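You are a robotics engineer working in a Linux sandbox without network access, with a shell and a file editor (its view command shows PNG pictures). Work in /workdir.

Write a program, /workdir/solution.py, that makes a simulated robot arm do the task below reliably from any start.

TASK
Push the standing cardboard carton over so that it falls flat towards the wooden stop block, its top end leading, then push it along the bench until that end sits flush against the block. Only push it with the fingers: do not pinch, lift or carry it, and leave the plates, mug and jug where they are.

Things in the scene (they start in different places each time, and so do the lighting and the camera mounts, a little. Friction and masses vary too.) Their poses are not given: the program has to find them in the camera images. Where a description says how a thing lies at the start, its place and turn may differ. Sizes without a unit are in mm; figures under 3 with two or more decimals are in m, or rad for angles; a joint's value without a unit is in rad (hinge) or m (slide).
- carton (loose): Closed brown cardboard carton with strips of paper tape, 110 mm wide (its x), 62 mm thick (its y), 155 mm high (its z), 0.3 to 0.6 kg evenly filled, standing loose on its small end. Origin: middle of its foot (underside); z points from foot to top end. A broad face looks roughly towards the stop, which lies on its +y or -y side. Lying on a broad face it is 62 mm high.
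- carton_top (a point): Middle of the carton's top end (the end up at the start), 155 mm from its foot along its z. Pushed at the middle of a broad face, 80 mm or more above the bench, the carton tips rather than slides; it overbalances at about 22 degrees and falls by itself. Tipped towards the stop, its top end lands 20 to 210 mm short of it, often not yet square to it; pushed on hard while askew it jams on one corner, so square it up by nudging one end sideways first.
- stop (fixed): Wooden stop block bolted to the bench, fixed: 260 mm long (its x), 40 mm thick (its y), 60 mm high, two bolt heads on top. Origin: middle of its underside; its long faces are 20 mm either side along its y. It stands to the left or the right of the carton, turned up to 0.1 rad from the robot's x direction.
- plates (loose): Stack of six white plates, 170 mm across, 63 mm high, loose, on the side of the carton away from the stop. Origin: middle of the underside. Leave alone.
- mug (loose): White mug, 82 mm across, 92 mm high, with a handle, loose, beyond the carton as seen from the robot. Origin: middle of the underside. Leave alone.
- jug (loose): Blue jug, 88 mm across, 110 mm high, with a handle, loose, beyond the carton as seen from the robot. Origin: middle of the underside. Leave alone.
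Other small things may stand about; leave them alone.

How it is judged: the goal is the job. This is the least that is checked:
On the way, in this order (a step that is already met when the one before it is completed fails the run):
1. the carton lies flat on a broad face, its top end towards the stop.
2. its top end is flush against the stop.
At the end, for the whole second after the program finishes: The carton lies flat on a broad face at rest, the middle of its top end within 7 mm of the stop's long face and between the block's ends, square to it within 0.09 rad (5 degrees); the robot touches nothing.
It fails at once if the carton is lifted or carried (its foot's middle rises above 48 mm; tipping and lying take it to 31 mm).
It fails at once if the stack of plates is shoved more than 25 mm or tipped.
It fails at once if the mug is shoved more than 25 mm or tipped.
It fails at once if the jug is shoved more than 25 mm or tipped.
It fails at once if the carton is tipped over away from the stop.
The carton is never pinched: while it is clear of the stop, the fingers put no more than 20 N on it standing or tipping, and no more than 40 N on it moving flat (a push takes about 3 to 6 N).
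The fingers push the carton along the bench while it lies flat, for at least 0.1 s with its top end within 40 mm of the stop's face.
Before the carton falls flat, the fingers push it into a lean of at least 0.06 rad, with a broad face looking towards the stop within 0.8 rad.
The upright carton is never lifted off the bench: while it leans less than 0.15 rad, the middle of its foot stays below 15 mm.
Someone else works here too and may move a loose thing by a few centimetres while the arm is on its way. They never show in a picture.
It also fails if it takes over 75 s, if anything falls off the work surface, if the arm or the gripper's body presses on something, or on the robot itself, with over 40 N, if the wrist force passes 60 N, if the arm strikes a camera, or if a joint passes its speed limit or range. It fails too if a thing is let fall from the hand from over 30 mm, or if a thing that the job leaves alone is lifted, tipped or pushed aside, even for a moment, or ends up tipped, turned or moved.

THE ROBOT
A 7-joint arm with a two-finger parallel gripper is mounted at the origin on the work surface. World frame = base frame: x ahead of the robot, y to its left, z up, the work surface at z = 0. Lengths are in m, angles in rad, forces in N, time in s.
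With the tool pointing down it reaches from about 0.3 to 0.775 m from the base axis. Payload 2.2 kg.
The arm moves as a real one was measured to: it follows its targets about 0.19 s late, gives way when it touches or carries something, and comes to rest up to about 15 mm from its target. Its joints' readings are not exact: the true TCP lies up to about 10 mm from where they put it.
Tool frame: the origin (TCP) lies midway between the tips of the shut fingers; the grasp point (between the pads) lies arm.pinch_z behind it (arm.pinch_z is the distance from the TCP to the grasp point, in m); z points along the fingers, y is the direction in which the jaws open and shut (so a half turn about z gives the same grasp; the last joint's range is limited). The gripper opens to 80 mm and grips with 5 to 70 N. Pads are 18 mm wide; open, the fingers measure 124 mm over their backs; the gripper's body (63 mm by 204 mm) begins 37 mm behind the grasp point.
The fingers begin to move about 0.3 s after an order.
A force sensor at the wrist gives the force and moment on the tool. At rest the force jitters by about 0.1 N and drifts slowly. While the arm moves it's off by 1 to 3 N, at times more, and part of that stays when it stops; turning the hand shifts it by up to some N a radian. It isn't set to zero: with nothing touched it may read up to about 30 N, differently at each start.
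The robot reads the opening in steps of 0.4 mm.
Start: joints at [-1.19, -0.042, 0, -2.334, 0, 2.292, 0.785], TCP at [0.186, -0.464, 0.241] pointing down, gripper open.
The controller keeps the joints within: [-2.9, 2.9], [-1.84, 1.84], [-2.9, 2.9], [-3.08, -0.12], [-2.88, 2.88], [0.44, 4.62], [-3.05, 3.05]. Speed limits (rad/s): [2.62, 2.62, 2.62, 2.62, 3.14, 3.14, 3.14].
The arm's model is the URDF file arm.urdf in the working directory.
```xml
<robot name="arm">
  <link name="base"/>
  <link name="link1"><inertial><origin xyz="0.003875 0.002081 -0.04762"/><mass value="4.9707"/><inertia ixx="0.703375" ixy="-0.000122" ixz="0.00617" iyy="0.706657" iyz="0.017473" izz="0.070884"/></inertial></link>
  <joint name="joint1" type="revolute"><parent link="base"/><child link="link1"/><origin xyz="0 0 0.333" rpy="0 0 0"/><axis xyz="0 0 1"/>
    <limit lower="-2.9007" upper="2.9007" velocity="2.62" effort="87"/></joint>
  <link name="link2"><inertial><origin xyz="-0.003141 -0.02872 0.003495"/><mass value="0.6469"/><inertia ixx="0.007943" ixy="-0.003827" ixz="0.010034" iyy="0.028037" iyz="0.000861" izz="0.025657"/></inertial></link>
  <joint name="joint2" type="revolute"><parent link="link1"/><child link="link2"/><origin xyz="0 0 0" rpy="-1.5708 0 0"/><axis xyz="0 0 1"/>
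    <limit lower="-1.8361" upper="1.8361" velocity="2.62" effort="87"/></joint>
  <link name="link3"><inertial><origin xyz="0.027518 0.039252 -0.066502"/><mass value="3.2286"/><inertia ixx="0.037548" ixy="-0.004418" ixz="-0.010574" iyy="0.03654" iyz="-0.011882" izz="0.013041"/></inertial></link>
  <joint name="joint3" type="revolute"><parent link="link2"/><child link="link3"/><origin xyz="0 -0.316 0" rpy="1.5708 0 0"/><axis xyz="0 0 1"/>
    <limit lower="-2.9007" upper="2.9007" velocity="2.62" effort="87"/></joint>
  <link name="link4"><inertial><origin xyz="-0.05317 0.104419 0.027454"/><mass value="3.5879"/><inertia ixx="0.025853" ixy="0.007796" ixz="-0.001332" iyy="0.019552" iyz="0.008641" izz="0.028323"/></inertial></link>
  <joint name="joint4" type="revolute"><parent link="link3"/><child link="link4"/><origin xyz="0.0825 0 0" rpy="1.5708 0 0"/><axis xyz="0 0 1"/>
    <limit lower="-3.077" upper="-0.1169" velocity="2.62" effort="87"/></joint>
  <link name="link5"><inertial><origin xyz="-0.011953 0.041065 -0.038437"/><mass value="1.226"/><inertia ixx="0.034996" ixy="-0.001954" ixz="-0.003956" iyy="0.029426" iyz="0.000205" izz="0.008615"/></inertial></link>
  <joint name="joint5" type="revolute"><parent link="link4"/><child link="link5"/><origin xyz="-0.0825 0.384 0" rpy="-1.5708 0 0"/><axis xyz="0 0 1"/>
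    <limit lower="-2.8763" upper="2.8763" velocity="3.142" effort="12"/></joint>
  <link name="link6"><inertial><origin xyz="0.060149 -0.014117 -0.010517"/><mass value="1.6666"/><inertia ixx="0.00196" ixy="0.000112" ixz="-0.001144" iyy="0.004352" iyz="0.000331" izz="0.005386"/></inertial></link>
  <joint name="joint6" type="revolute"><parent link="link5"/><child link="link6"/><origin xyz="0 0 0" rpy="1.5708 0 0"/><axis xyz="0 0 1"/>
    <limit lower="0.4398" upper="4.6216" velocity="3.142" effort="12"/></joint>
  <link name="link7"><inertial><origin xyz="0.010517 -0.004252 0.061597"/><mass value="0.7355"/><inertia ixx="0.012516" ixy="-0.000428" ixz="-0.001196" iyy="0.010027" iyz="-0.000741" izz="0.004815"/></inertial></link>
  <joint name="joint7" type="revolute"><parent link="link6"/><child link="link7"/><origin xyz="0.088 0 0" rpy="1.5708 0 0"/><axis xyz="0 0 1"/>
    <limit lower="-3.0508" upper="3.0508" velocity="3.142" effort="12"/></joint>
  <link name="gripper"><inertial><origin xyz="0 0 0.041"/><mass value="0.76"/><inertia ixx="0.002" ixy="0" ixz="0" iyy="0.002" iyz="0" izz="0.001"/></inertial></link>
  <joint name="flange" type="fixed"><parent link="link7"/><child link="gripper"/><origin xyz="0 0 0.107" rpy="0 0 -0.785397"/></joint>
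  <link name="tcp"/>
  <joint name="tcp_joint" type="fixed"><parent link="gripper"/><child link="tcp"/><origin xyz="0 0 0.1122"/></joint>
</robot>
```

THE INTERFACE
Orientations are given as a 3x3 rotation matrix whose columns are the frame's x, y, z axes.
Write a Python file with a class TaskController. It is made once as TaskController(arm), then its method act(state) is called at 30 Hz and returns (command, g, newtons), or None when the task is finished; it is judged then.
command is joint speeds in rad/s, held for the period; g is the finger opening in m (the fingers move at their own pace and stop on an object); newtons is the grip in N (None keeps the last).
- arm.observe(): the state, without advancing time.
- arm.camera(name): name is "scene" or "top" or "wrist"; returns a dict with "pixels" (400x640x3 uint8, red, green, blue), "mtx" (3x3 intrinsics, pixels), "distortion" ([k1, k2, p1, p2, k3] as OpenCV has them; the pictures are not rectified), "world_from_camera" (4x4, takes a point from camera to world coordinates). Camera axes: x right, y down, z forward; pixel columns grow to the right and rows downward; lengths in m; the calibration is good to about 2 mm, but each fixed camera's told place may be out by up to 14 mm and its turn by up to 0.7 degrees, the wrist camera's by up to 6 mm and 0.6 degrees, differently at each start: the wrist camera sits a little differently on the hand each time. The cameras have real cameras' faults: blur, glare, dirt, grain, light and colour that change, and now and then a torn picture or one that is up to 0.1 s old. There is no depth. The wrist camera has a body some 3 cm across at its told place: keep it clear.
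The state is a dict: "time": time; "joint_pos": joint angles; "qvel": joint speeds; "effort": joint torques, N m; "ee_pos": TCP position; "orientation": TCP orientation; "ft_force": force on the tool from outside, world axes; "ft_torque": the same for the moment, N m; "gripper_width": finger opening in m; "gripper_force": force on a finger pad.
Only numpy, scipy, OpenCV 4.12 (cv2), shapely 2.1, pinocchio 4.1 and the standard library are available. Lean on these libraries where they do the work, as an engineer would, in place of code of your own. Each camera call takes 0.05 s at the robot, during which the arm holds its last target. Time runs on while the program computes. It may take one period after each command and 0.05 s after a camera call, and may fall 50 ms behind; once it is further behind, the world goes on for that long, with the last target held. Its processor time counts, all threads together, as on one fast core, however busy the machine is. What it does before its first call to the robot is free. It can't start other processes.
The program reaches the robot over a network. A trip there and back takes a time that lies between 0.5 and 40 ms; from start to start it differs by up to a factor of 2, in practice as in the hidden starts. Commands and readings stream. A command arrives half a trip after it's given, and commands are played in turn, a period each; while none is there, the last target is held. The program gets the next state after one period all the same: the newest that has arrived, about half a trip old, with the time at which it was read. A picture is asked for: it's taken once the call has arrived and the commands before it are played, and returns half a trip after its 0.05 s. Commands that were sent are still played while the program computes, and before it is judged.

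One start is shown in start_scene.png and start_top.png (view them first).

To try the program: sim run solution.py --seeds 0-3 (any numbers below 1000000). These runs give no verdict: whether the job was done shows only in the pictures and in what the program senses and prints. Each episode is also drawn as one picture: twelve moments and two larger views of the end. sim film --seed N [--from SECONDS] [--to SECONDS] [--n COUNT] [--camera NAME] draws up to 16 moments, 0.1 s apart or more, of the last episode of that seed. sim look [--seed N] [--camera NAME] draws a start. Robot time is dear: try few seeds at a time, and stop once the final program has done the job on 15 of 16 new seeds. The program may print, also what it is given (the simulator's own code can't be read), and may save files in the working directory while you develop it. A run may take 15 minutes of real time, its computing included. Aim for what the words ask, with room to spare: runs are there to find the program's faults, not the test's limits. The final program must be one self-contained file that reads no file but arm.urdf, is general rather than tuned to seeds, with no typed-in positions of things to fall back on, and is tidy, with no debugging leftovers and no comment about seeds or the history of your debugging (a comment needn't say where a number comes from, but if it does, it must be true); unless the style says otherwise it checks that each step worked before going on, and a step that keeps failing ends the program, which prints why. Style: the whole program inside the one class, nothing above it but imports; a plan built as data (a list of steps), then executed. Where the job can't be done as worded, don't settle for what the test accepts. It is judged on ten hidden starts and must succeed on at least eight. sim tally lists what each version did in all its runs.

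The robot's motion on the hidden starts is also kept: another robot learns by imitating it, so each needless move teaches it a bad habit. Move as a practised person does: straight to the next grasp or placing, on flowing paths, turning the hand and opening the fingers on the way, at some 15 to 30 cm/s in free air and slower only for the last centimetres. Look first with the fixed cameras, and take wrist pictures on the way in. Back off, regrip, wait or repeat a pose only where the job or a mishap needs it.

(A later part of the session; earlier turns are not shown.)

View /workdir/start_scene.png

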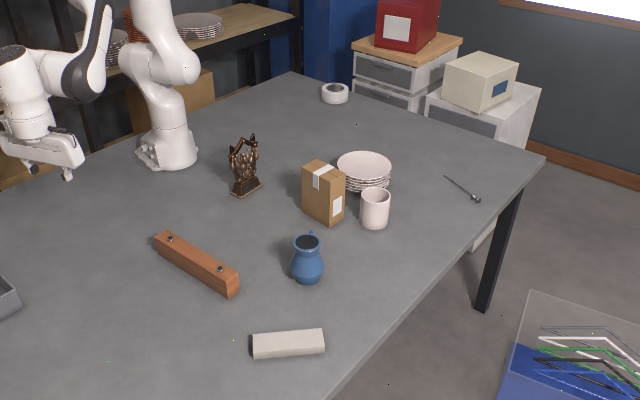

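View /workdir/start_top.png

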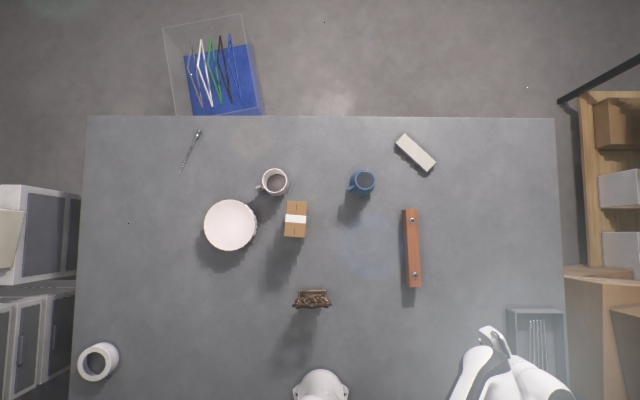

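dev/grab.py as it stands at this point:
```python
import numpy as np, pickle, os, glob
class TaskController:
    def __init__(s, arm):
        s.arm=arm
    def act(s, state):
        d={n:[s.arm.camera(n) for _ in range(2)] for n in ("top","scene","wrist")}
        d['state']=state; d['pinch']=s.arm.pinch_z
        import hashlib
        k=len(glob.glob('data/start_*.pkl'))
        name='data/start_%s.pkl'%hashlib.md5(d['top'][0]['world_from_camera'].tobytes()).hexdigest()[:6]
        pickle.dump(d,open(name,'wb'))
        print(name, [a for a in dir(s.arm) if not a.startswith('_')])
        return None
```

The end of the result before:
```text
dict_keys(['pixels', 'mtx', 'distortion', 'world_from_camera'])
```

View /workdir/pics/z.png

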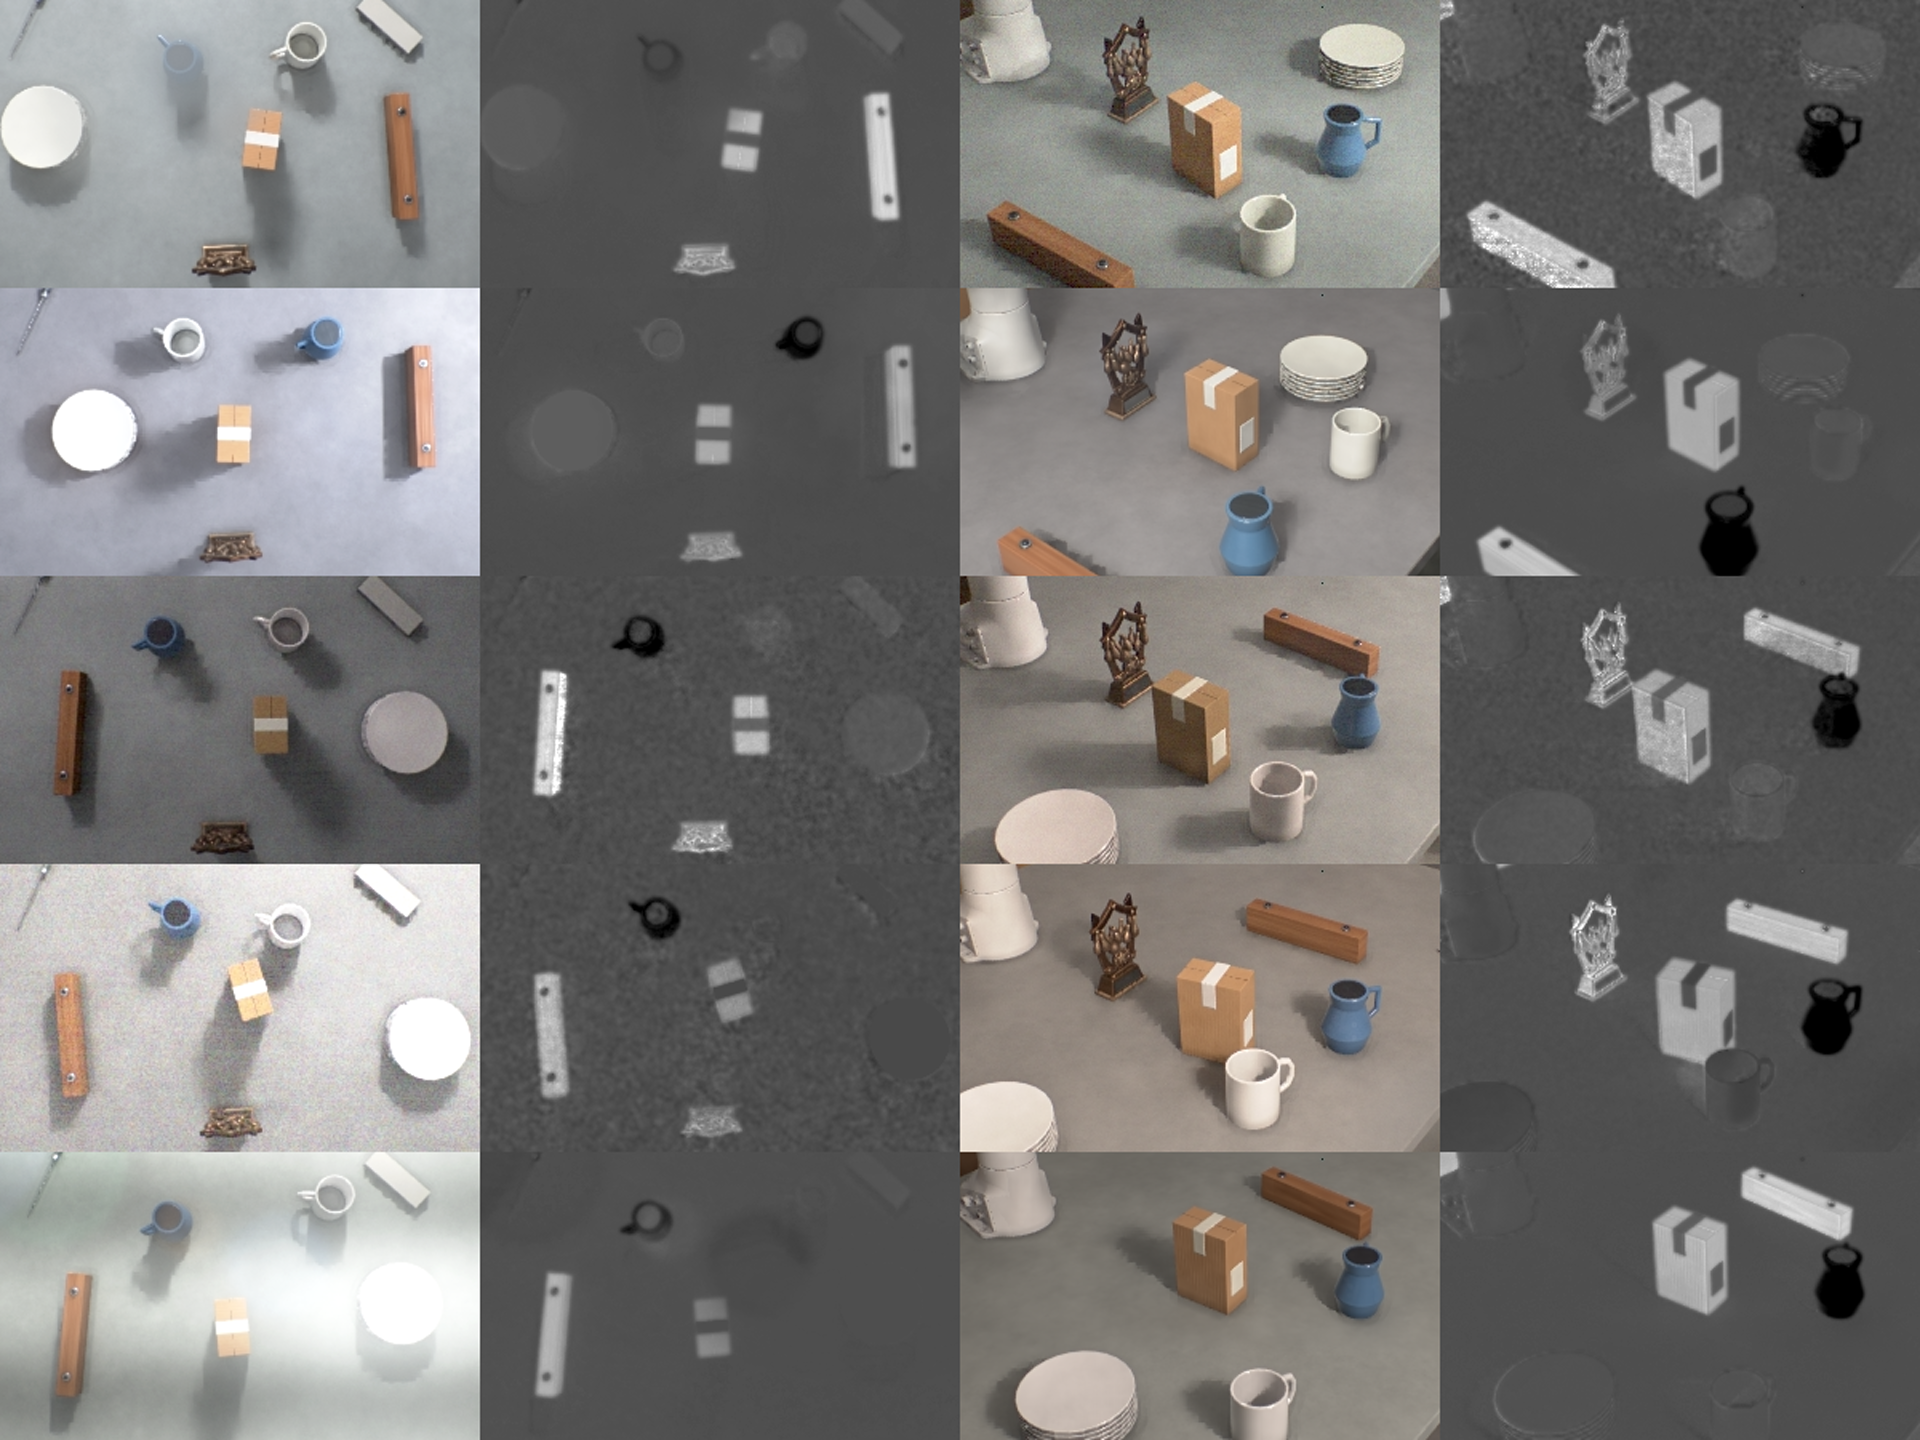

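```bash
cd /workdir; cat > dev/perc.py <<'E'
import numpy as np, cv2, pickle, time, itertools,sys
from types import SimpleNamespace as NS
class P:
    def __init__(s): s.maps={}
    @staticmethod
    def _box(a,b,h):
        return np.array(list(itertools.product((-a/2,a/2),(-b/2,b/2),(0,h))))
    @staticmethod
    def _round(*rings):
        t=np.linspace(0,2*np.pi,16,endpoint=False)
        return np.array([(r*np.cos(a),r*np.sin(a),z) for r,z in rings for a in t])
    @staticmethod
    def _place(points, pose):
        pose=np.asarray(pose)[...,None]
        c,s=np.cos(pose[...,2,:]),np.sin(pose[...,2,:])
        x,y,z=points.T
        px=pose[...,0,:]+c*x-s*y
        return np.stack([px,pose[...,1,:]+s*x+c*y,z+0*px],-1)
    def _view(s,name,shot):
        if name not in s.maps:
            s.maps[name]=cv2.initUndistortRectifyMap(shot['mtx'],np.asarray(shot['distortion']),None,shot['mtx'],shot['pixels'].shape[1::-1],cv2.CV_16SC2)
        rgb=cv2.remap(shot['pixels'],*s.maps[name],cv2.INTER_LINEAR,borderMode=cv2.BORDER_REPLICATE)
        r,g,b=cv2.split(cv2.GaussianBlur(rgb.astype(np.float32),(0,0),0.8))
        T=shot['world_from_camera']
        return NS(name=name,warm=(r-b)/(r+b+20),light=np.log(g+10),eye=T[:3,3],M=shot['mtx']@T[:3,:3].T,focal=shot['mtx'][0,0],rgb=rgb)
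    @staticmethod
    def _project(v,p):
        h=(p-v.eye)@v.M.T
        return (h[...,:2]/np.maximum(h[...,2:],1e-3)).astype(np.float32)
    def _sample(s,v,img,p):
        return cv2.remap(img,s._project(v,p),None,cv2.INTER_LINEAR,borderMode=cv2.BORDER_CONSTANT,borderValue=np.nan)
    def _outline(s,v,shape,pose,n):
        w=s._place(shape,pose)
        ring=w[cv2.convexHull(s._project(v,w),returnPoints=False)[:,0]]
        edge=np.roll(ring,-1,0)-ring
        normal=np.cross(edge,ring-v.eye); size=np.linalg.norm(normal,axis=1)
        normal*=(np.sign(np.sum(normal*(ring-w.mean(0)),1))/size)[:,None]
        run=np.r_[0,np.cumsum(size)]
        k,f=np.divmod(np.interp((np.arange(n)+.5)/n*run[-1],run,np.arange(len(run))),1)
        k=k.astype(int)
        return ring[k]+edge[k]*(0.06+0.88*f[:,None]),normal[k]
    def _search(s,v,img,shape,pose,reach,turn,step=0.008,contrast=.12):
        p,n=s._outline(v,shape,pose,40)
        d=np.arange(-reach,reach+1e-6,step)
        moves=np.stack(np.meshgrid(d,d,np.linspace(-turn,turn,2*int(round(turn/.12))+1)),-1).reshape(-1,3)
        rel=np.r_[p-.8*step*n,p+.8*step*n]-[*pose[:2],0]
        val=s._sample(v,img,s._place(rel,moves+[*pose[:2],0]))
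        sc=np.nan_to_num(np.tanh((val[:,:40]-val[:,40:])/contrast)).mean(1)
        return pose+moves[sc.argmax()],sc.max()
    def _refine(s,v,img,shape,pose):
        pose=np.array(pose,float); extra=np.zeros(1)
        pixel=np.linalg.norm(v.eye-[*pose[:2],0.05])/v.focal
        for span in (.014,.010,.008,.008):
            p,n=s._outline(v,shape,pose,120)
            t=np.linspace(-1,1,25)*max(span,4*pixel)
            prof=s._sample(v,img,p[:,None]+t[:,None]*n[:,None])
            seen=np.isfinite(prof).all(1)
            drop=np.nan_to_num(prof[:,:-4]-prof[:,4:])
            w=np.maximum(drop-.5*drop.max(1,keepdims=True),0)+1e-9
            off=w@t[2:-2]/w.sum(1)
            good=seen&(prof[:,:4].mean(1)-prof[:,-4:].mean(1)>.05)
            J=np.c_[n[:,:2],np.cross(p-[*pose[:2],0],n)[:,2],np.ones(len(p))]
            prior=np.diag(1/np.array([.03,.03,.2,.5*pixel])**2)
            sig=max(.5*pixel,.0007); x=np.zeros(4)
            for k in (6,3,2,2):
                wt=good/(1+((off-J@x)/(k*sig))**2)**2/sig**2/4
                H=J.T@(J*wt[:,None])+prior
                x=np.linalg.solve(H,J.T@(wt*off))
            pose+=x[:3]
        fit=good&(abs(off-J@x)<2.5*sig)
        return NS(pose=pose,cov=np.linalg.inv(H)[:3,:3],support=fit.mean(),seen=seen.mean(),grow=x[3]/pixel)
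    def _ground(s,v,uv,z):
        ray=np.linalg.solve(v.M,[*uv,1]); return (v.eye+ray*(z-v.eye[2])/ray[2])[:2]
    def _blobs(s,v,img,z):
        m=(img-np.median(img[::8,::8])>.06).astype(np.uint8)
        m=cv2.morphologyEx(m,cv2.MORPH_OPEN,np.ones((3,3)))
        _,_,st,c=cv2.connectedComponentsWithStats(m)
        out=[s._ground(v,u,z) for u,a in zip(c[1:],st[1:,4]) if 100<a<8000]
        return [p for p in out if p[0]>.25 and np.hypot(*p)<.9]
if __name__=='__main__':
  np.set_printoptions(precision=3,suppress=True,linewidth=200)
  s=P(); tiles=[]
  import glob
  for i in range(len(glob.glob('data/s[0-9]*.pkl'))):
    d=pickle.load(open(f'data/s{i}.pkl','rb')); t0=time.process_time()
    V=[s._view(n,d[n][0]) for n in('top','scene')]; res={}
    for nm,shape,sg in(('carton',s._box(.11,.062,.155),1),('stop',s._box(.26,.04,.06),1),('jug',s._round((.033,0),(.044,.035),(.033,.11)),-1)):
        c=[]
        for v in V:
            for b in s._blobs(v,sg*v.warm,shape[:,2].max()/2):
                if all(np.linalg.norm(b-x)>.03 for x in c): c.append(b)
        R=[]
        for b in c:
            r=[s._search(v,sg*v.warm,shape,np.r_[b,0],.048,.36 if sg>0 else 0) for v in V]
            R.append((r[0][1]+r[1][1],r))
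        R.sort(key=lambda r:-r[0])
        F=[s._refine(v,sg*v.warm,shape,r[0]) for v,r in zip(V,R[0][1])]
        res[nm]=(shape,F)
        print(i,nm,len(c),np.array([r[0] for r in R[:3]]),F[0].pose,(F[1].pose-F[0].pose),np.array([[f.support,f.grow] for f in F]).ravel(),np.sqrt(np.diag(F[0].cov))*1000)
    print('   t',time.process_time()-t0)
    row=[]
    for k,v in enumerate(V):
        im=cv2.resize(v.rgb[...,::-1],None,fx=2,fy=2)
        for shape,F in res.values():
            for u in s._project(v,s._outline(v,shape,F[k].pose,60)[0]): cv2.circle(im,tuple(int(round(x*2+.5)) for x in u),1,(0,255,0),-1)
        row.append(im[280:660,340:940] if k==0 else im[260:640,260:860])
    tiles.append(np.hstack(row))
  cv2.imwrite('pics/z.png',np.vstack([tiles[i] for i in (0,5,8,9)]))
E
OMP_NUM_THREADS=1 python dev/perc.py
```

View /workdir/pics/z.png

```text
0 carton 6 [1.68  1.345 0.671] [ 0.562 -0.043 -0.149] [-0.028  0.023 -0.018] [0.883 0.321 0.95  0.323] [ 0.543  0.449 12.829]
0 stop 5 [1.909 0.59  0.571] [ 0.528 -0.341  0.041] [-0.024  0.013 -0.   ] [ 1.    -0.372  0.967 -0.384] [0.878 0.367 5.532]
0 jug 1 [0.867] [0.739 0.118 0.   ] [-0.029  0.02  -0.036] [ 0.     0.     0.667 -1.05 ] [ 30.  30. 200.]
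   t 0.34002153700000004
1 carton 6 [1.583 1.555 1.531] [ 0.535  0.037 -0.055] [ 0.017 -0.022  0.013] [ 0.858  0.437  0.95  -0.113] [ 0.524  0.46  13.453]
1 stop 6 [1.728 1.72  0.53 ] [ 0.589 -0.364 -0.015] [ 0.019 -0.025 -0.003] [ 0.983 -0.464  1.    -0.56 ] [0.89  0.387 5.887]
1 jug 2 [1.445 1.44 ] [ 0.74  -0.158 -0.059] [ 0.015 -0.022  0.048] [ 0.933 -0.111  0.725 -0.136] [ 0.517  0.581 85.233]
   t 0.34441116000000005
2 carton 6 [1.68  1.597 0.688] [ 0.535  0.005 -0.234] [-0.017  0.013 -0.005] [ 0.875  0.344  0.958 -0.252] [ 0.535  0.456 13.392]
2 stop 5 [1.879 0.535 0.514] [ 0.489 -0.383 -0.09 ] [-0.013  0.011  0.001] [ 1.    -0.314  1.    -0.624] [0.964 0.401 5.968]
2 jug 1 [1.475] [0.795 0.114 0.022] [-0.023  0.014 -0.24 ] [ 0.933  0.197  0.7   -0.067] [ 0.531  0.546 83.278]
   t 0.2567548380000001
3 carton 8 [1.689 1.678 1.649] [ 0.516 -0.002 -0.095] [ 0.007 -0.002 -0.001] [ 0.892  0.07   0.958 -0.817] [ 0.527  0.448 13.383]
3 stop 9 [1.681 0.659 0.59 ] [ 0.579 -0.411 -0.065] [ 0.006  0.008 -0.001] [ 1.    -0.436  1.    -0.707] [0.977 0.399 5.943]
3 jug 1 [1.332] [ 0.76  -0.13   0.035] [ 0.001  0.002 -0.039] [ 0.942 -0.096  0.592 -0.806] [ 0.525  0.521 85.939]
   t 0.33604041000000007
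4 carton 6 [1.66  1.641 0.645] [ 0.554  0.06  -0.082] [-0.013  0.01  -0.006] [ 0.875 -0.047  0.933 -0.146] [ 0.587  0.447 12.921]
4 stop 5 [1.729 0.59  0.563] [ 0.516 -0.346 -0.071] [-0.006 -0.001  0.008] [ 1.    -0.536  1.    -0.189] [0.851 0.375 5.616]
4 jug 1 [1.293] [ 0.748  0.075 -0.014] [-0.005  0.007 -0.069] [ 0.8   -0.245  0.592 -1.29 ] [ 0.596  0.507 83.442]
   t 0.2650557419999999
5 carton 5 [1.665 0.627 0.562] [0.521 0.081 0.165] [-0.004 -0.01   0.016] [1.    0.264 0.892 0.066] [ 0.53   0.406 12.816]
5 stop 5 [1.81  0.563 0.496] [ 0.459  0.376 -0.101] [-0.009 -0.012  0.008] [ 1.    -0.124  0.992 -0.565] [0.844 0.377 5.582]
5 jug 1 [1.541] [ 0.729 -0.073  0.027] [-0.002 -0.006 -0.023] [ 0.95  -0.126  0.725 -0.147] [ 0.481  0.513 77.985]
   t 0.3148696369999999
6 carton 6 [1.656 1.624 0.896] [ 0.543 -0.07   0.042] [ 0.002  0.009 -0.008] [ 0.883  0.031  0.95  -0.335] [ 0.559  0.485 14.528]
6 stop 5 [1.844 0.611 0.555] [ 0.52   0.353 -0.027] [0.    0.009 0.003] [ 1.    -0.341  0.983 -0.585] [0.896 0.375 5.6  ]
6 jug 1 [1.434] [0.729 0.159 0.059] [-0.004  0.01  -0.307] [ 0.883 -0.333  0.683 -0.214] [ 0.545  0.579 92.277]
   t 0.26197803099999994
7 carton 7 [1.638 1.631 1.622] [0.541 0.087 0.077] [-0.008  0.023 -0.02 ] [ 0.867 -0.018  0.867 -0.12 ] [ 0.596  0.46  13.315]
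7 stop 5 [1.689 0.573 0.5  ] [ 0.561 -0.363  0.069] [-0.011  0.016 -0.016] [ 1.    -0.446  1.    -0.53 ] [0.875 0.374 5.567]
7 jug 1 [1.369] [ 0.728  0.124 -0.109] [-0.006  0.017  0.045] [ 0.942 -0.175  0.567 -0.584] [ 0.526  0.529 84.659]
   t 0.25694746199999985
8 carton 6 [1.599 1.349 1.305] [0.561 0.101 0.04 ] [ 0.028 -0.015  0.01 ] [ 0.908  0.097  0.875 -0.805] [ 0.628  0.446 13.765]
8 stop 6 [1.723 0.607 0.549] [ 0.55   0.347 -0.031] [ 0.03  -0.026 -0.006] [ 1.    -0.75   0.933 -1.037] [1.037 0.374 5.591]
8 jug 2 [1.435 1.421] [ 0.745  0.129 -0.117] [ 0.022 -0.015  0.047] [ 0.875 -0.092  0.608 -0.691] [ 0.576  0.514 86.099]
   t 0.3403068450000002
9 carton 5 [0.923 0.595 0.583] [ 0.595 -0.009  0.272] [-0.025  0.006 -0.03 ] [0.317 0.471 0.725 0.13 ] [ 0.787  1.172 27.394]
9 stop 3 [1.74  0.344 0.279] [0.519 0.376 0.078] [-0.03   0.013  0.016] [ 0.992 -0.009  1.    -0.393] [0.884 0.393 5.821]
9 jug 1 [1.322] [ 0.762  0.136 -0.028] [-0.028  0.013 -0.074] [ 0.942 -0.311  0.767 -0.055] [ 0.504  0.513 77.604]
   t 0.24327564999999973
10 carton 6 [1.712 1.704 0.831] [ 0.54  -0.054 -0.111] [ 0.006  0.016 -0.018] [ 0.9    0.077  0.992 -0.324] [ 0.558  0.445 13.082]
10 stop 5 [1.77  0.556 0.55 ] [ 0.513 -0.303  0.064] [0.008 0.012 0.003] [ 1.    -0.583  1.    -0.67 ] [0.88  0.374 5.591]
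10 jug 1 [1.28] [0.733 0.125 0.015] [0.005 0.017 0.141] [ 0.9   -0.31   0.583 -0.676] [ 0.539  0.533 83.627]
   t 0.3200179190000001
11 carton 5 [1.288 1.283 1.26 ] [0.474 0.036 0.077] [ 0.004 -0.013  0.01 ] [ 0.817  0.152  0.967 -0.247] [ 0.524  0.485 13.681]
11 stop 4 [1.735 0.427 0.405] [ 0.458  0.382 -0.073] [ 0.003 -0.016  0.   ] [ 1.    -0.393  1.    -0.654] [0.843 0.385 5.744]
11 jug 1 [1.019] [ 0.7    0.167 -0.057] [ 0.002 -0.013  0.013] [ 0.142 -0.012  0.683 -0.475] [  2.092   3.134 155.07 ]
   t 0.22794825099999994
```

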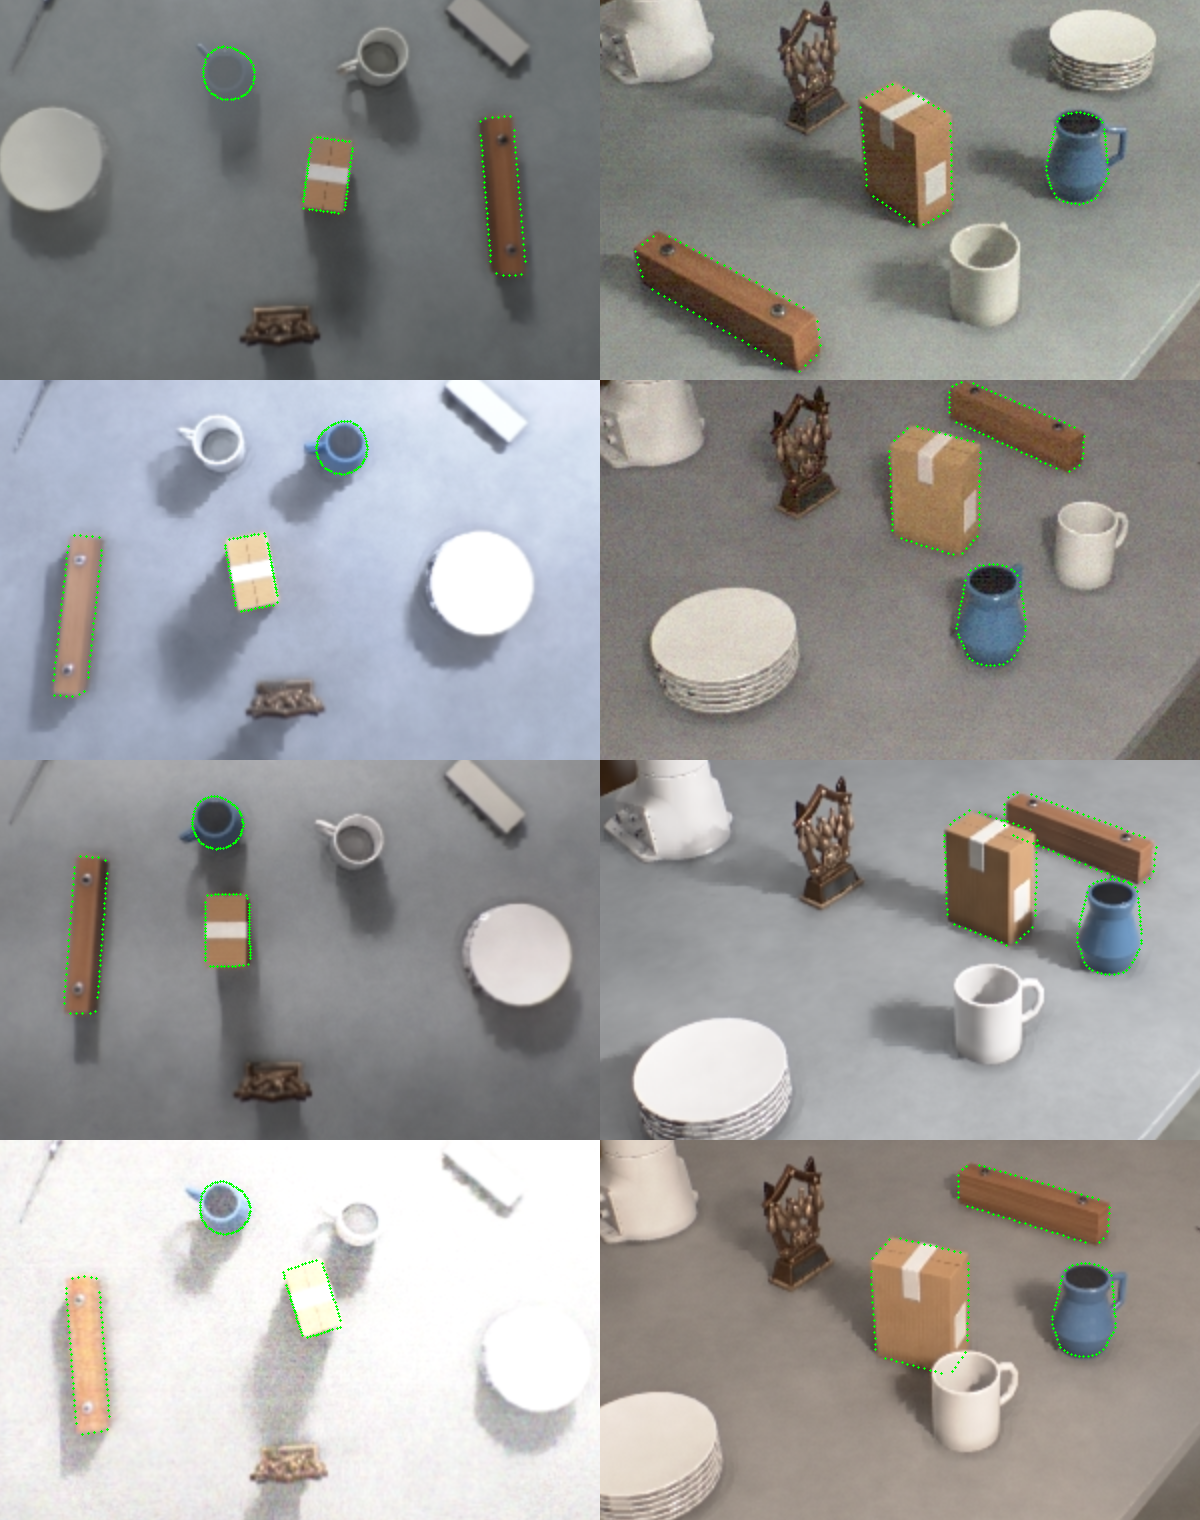

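```bash
cd /workdir; sim run dev/grab.py --seeds 12-27 > /tmp/o.txt; i=12; for f in $(grep -o 'data/start_[0-9a-f]*.pkl' /tmp/o.txt); do mv $f data/s$i.pkl; i=$((i+1)); done
OMP_NUM_THREADS=1 python dev/perc.py | grep -E 'carton|stop' | tail -32
cat > dev/ortho.py <<'E'
import sys; sys.path.insert(0,'dev')
from perc import *
s=P(); T=[]
for i in range(12,28):
    d=pickle.load(open(f'data/s{i}.pkl','rb')); v=s._view('top',d['top'][0])
    X,Y=np.meshgrid(np.arange(.85,.25,-.002),np.arange(.48,-.48,-.002),indexing='ij')
    im=cv2.remap(v.rgb,s._project(v,np.stack([X,Y,0*X+.05],-1)),None,cv2.INTER_CUBIC)[...,::-1].copy()
    for x in (.3,.35,.4): cv2.line(im,(0,int((.85-x)/.002)),(480,int((.85-x)/.002)),(0,255,0),1)
    T.append(im)
cv2.imwrite('pics/z.png',np.vstack([np.hstack(T[k*4:k*4+4]) for k in range(4)]))
d=pickle.load(open(f'data/s3.pkl','rb'))
cv2.imwrite('pics/z2.png',np.hstack([cv2.resize(d[n][0]['pixels'][sl][...,::-1],None,fx=6,fy=6,interpolation=cv2.INTER_CUBIC) for n,sl in(('top',np.s_[250:340,270:360]),('scene',np.s_[120:210,195:285]))]))
E
python dev/ortho.py
```

View /workdir/pics/z.png

View /workdir/pics/z2.png

```text
12 carton 7 [1.627 1.622 1.523] [ 0.546  0.101 -0.06 ] [ 0.021 -0.032  0.018] [ 0.858 -0.096  0.958 -0.685] [ 0.585  0.496 14.692]
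12 stop 6 [1.882 1.856 0.555] [ 0.529 -0.287 -0.082] [ 0.019 -0.021  0.002] [ 0.992 -0.494  1.    -0.903] [0.904 0.372 5.554]
13 carton 5 [1.695 1.686 1.672] [0.512 0.058 0.131] [-0.006 -0.013  0.016] [ 0.867  0.229  0.958 -0.385] [ 0.564  0.449 12.757]
13 stop 4 [1.737 0.539 0.504] [ 0.529 -0.353 -0.094] [-0.008 -0.005 -0.007] [ 0.992 -0.794  1.    -0.936] [1.097 0.437 6.46 ]
14 carton 6 [1.353 1.339 0.837] [ 0.497 -0.044  0.181] [-0.011  0.002  0.004] [ 0.842  0.08   0.725 -0.043] [ 0.544  0.457 12.573]
14 stop 5 [1.729 0.543 0.541] [0.502 0.317 0.048] [-0.012  0.008  0.013] [ 1.    -0.22   1.    -0.497] [0.866 0.366 5.553]
15 carton 5 [1.539 1.513 0.551] [0.539 0.084 0.098] [ 0.004 -0.003  0.003] [ 0.85   0.213  0.833 -0.271] [ 0.574  0.483 13.67 ]
15 stop 6 [1.821 0.56  0.482] [ 0.526  0.37  -0.033] [ 0.004 -0.001 -0.007] [ 1.     0.051  1.    -0.453] [0.875 0.372 5.603]
16 carton 5 [1.63  1.49  0.612] [ 0.519  0.017 -0.029] [0.022 0.014 0.013] [ 0.867  0.35   0.958 -0.412] [ 0.527  0.465 13.505]
16 stop 6 [1.707 1.689 0.517] [ 0.524 -0.34   0.066] [ 0.023  0.019 -0.002] [ 1.    -0.357  1.    -0.855] [0.95  0.383 5.827]
17 carton 5 [1.549 1.533 0.59 ] [ 0.53  -0.059 -0.146] [ 0.018 -0.009 -0.02 ] [ 0.867 -0.007  0.95  -0.446] [ 0.547  0.48  13.908]
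17 stop 5 [1.718 0.51  0.442] [0.552 0.345 0.018] [ 0.015 -0.013  0.012] [ 1.    -0.965  1.    -0.729] [1.008 0.369 5.583]
18 carton 4 [1.417 1.383 0.615] [ 0.494  0.014 -0.148] [ 0.015 -0.004  0.027] [ 0.833  0.374  0.958 -0.271] [ 0.526  0.476 13.442]
18 stop 4 [1.832 0.449 0.416] [0.584 0.373 0.011] [ 0.016 -0.003 -0.006] [ 1.     0.068  1.    -0.408] [0.935 0.384 5.873]
19 carton 6 [1.666 1.306 0.605] [ 0.544 -0.004 -0.042] [-0.029 -0.003 -0.016] [ 0.883  0.037  0.958 -0.322] [ 0.52   0.438 13.038]
19 stop 5 [1.874 0.596 0.558] [0.595 0.409 0.013] [-0.029 -0.001 -0.009] [ 1.    -0.366  1.    -0.373] [0.866 0.379 5.774]
20 carton 5 [1.676 1.671 0.627] [ 0.564 -0.064 -0.093] [ 0.015  0.007 -0.02 ] [ 0.9   -0.09   0.95  -0.421] [ 0.681  0.474 14.806]
20 stop 6 [1.799 0.522 0.505] [0.546 0.345 0.102] [ 0.02  -0.002 -0.004] [ 1.    -0.584  1.    -0.748] [1.001 0.392 5.817]
21 carton 5 [1.422 1.177 0.523] [ 0.576  0.012 -0.251] [-0.02   0.002 -0.013] [ 0.842  0.359  0.942 -0.137] [ 0.52   0.484 13.692]
21 stop 5 [1.608 0.449 0.392] [ 0.595  0.368 -0.078] [-0.024  0.003  0.011] [ 0.975 -0.518  1.    -0.307] [1.198 0.378 5.534]
22 carton 7 [1.477 1.453 1.45 ] [0.519 0.007 0.135] [-0.005  0.013 -0.026] [ 0.842  0.409  0.892 -0.338] [ 0.529  0.452 13.133]
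22 stop 6 [1.754 0.56  0.544] [0.571 0.396 0.058] [-0.007  0.01  -0.005] [ 1.    -0.504  1.    -0.51 ] [0.921 0.391 5.776]
23 carton 7 [1.662 1.629 1.627] [ 0.504  0.062 -0.018] [-0.001  0.017  0.005] [ 0.858  0.256  0.958 -0.371] [ 0.559  0.461 13.009]
23 stop 6 [1.726 0.608 0.577] [ 0.587 -0.342 -0.067] [0.003 0.016 0.005] [ 1.    -0.218  1.    -0.652] [0.838 0.388 5.92 ]
24 carton 6 [1.611 1.598 1.568] [ 0.545  0.034 -0.07 ] [ 0.017 -0.025 -0.042] [ 0.875  0.694  0.858 -0.458] [ 0.524  0.457 13.229]
24 stop 6 [1.873 1.849 0.611] [ 0.54  -0.325 -0.074] [ 0.014 -0.02  -0.005] [ 1.    -0.088  1.    -0.768] [0.836 0.379 5.665]
25 carton 4 [1.657 1.6   0.576] [ 0.464 -0.063 -0.125] [ 0.018 -0.005 -0.014] [ 0.883  0.109  1.    -0.402] [ 0.562  0.447 12.931]
25 stop 4 [1.654 0.467 0.428] [ 0.557 -0.414  0.073] [ 0.012 -0.004 -0.028] [ 1.    -0.629  1.    -0.79 ] [0.836 0.409 6.104]
26 carton 5 [1.698 1.666 0.663] [ 0.482  0.004 -0.017] [ 0.015 -0.002  0.031] [ 0.942  0.125  0.95  -0.503] [ 0.519  0.431 13.017]
26 stop 5 [1.819 0.731 0.561] [ 0.559  0.338 -0.078] [ 0.009 -0.001  0.012] [ 1.    -0.651  1.    -0.614] [0.924 0.374 5.595]
27 carton 6 [1.611 1.582 1.576] [ 0.619 -0.037  0.008] [ 0.007  0.006 -0.016] [ 0.867 -0.24   0.867 -0.674] [ 0.548  0.464 12.963]
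27 stop 6 [1.737 0.565 0.533] [ 0.514 -0.302 -0.054] [ 0.008  0.011 -0.007] [ 1.     0.112  1.    -0.791] [0.873 0.374 5.648]
```

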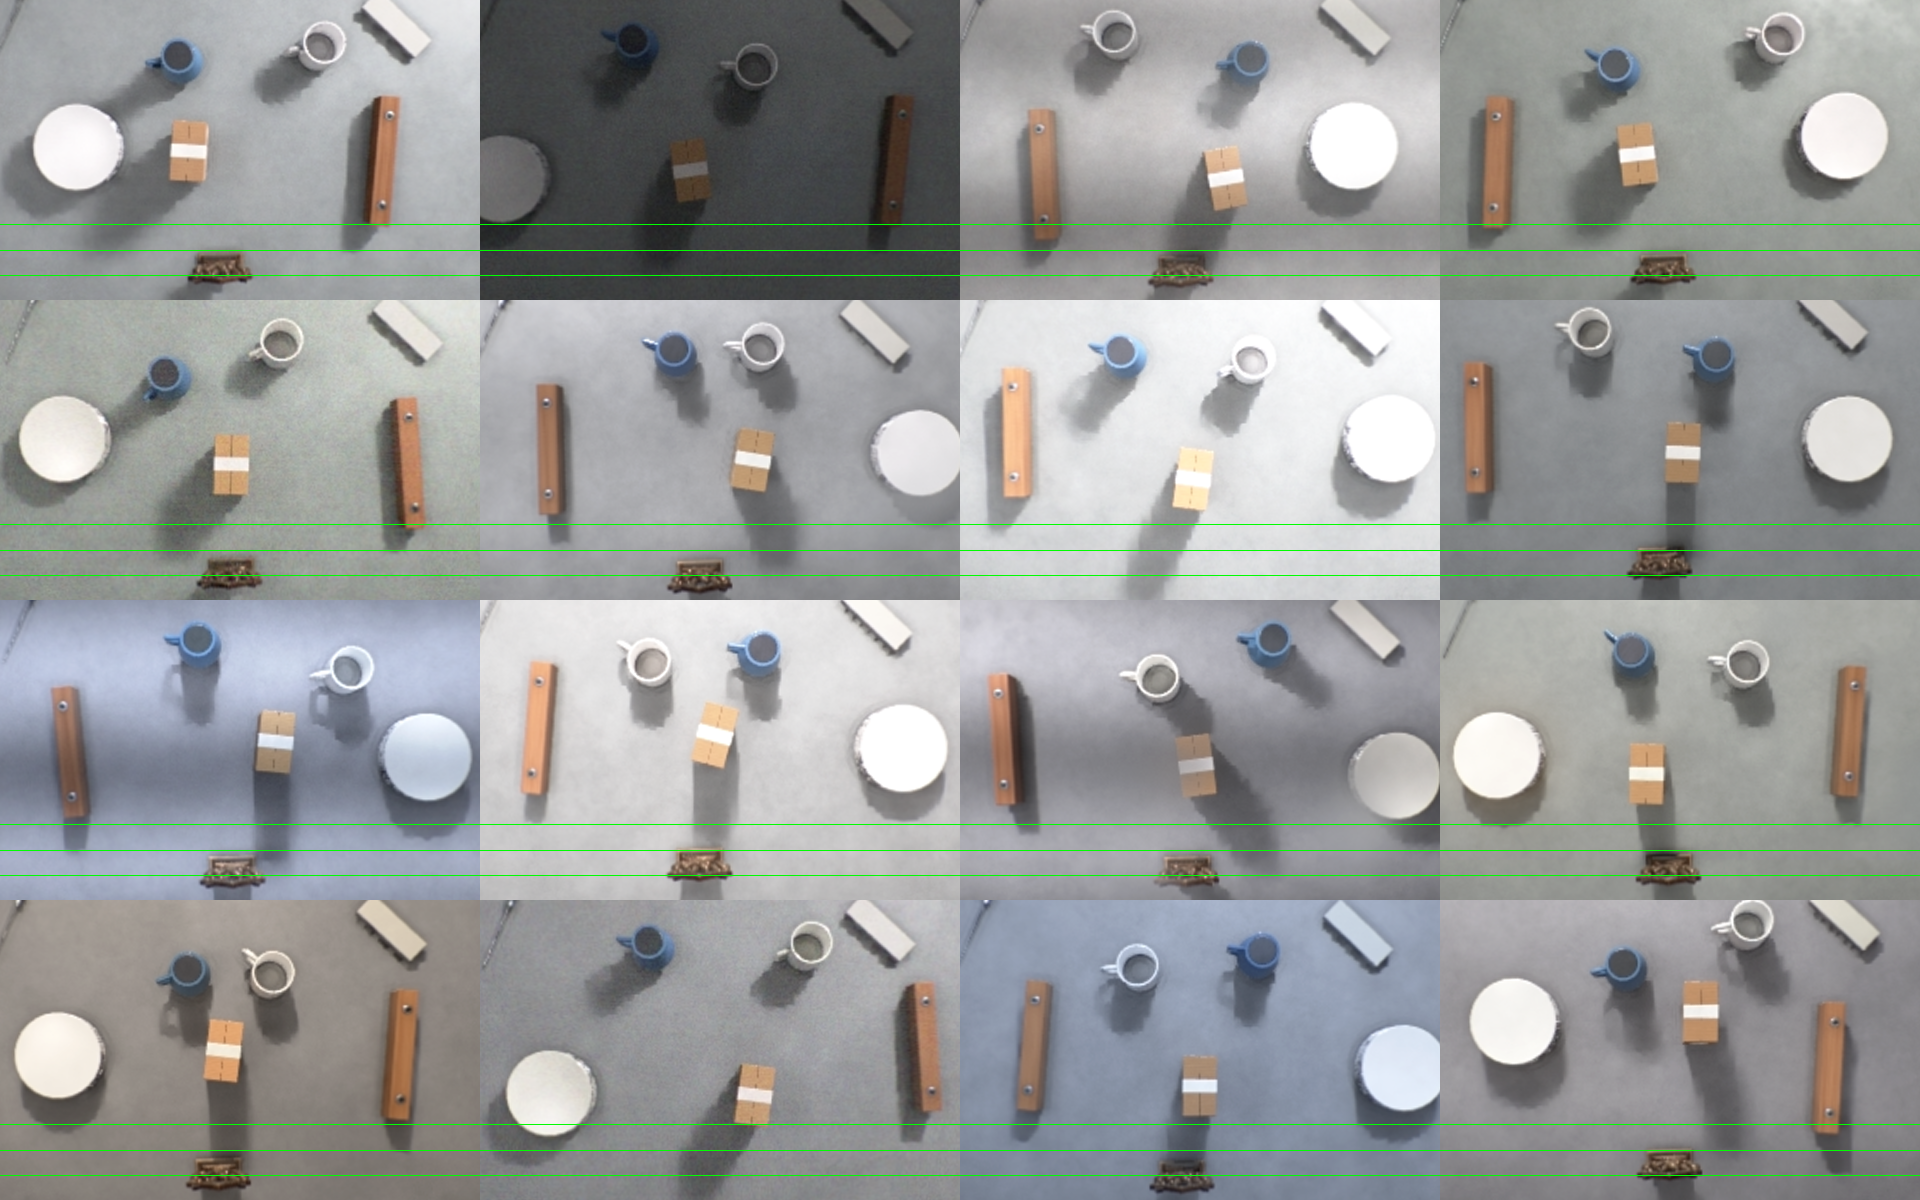

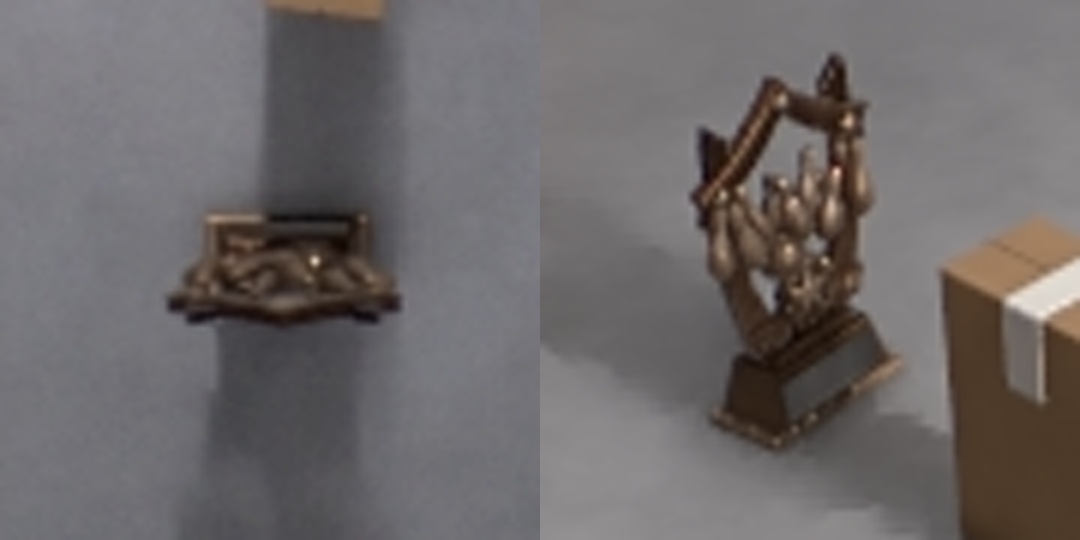

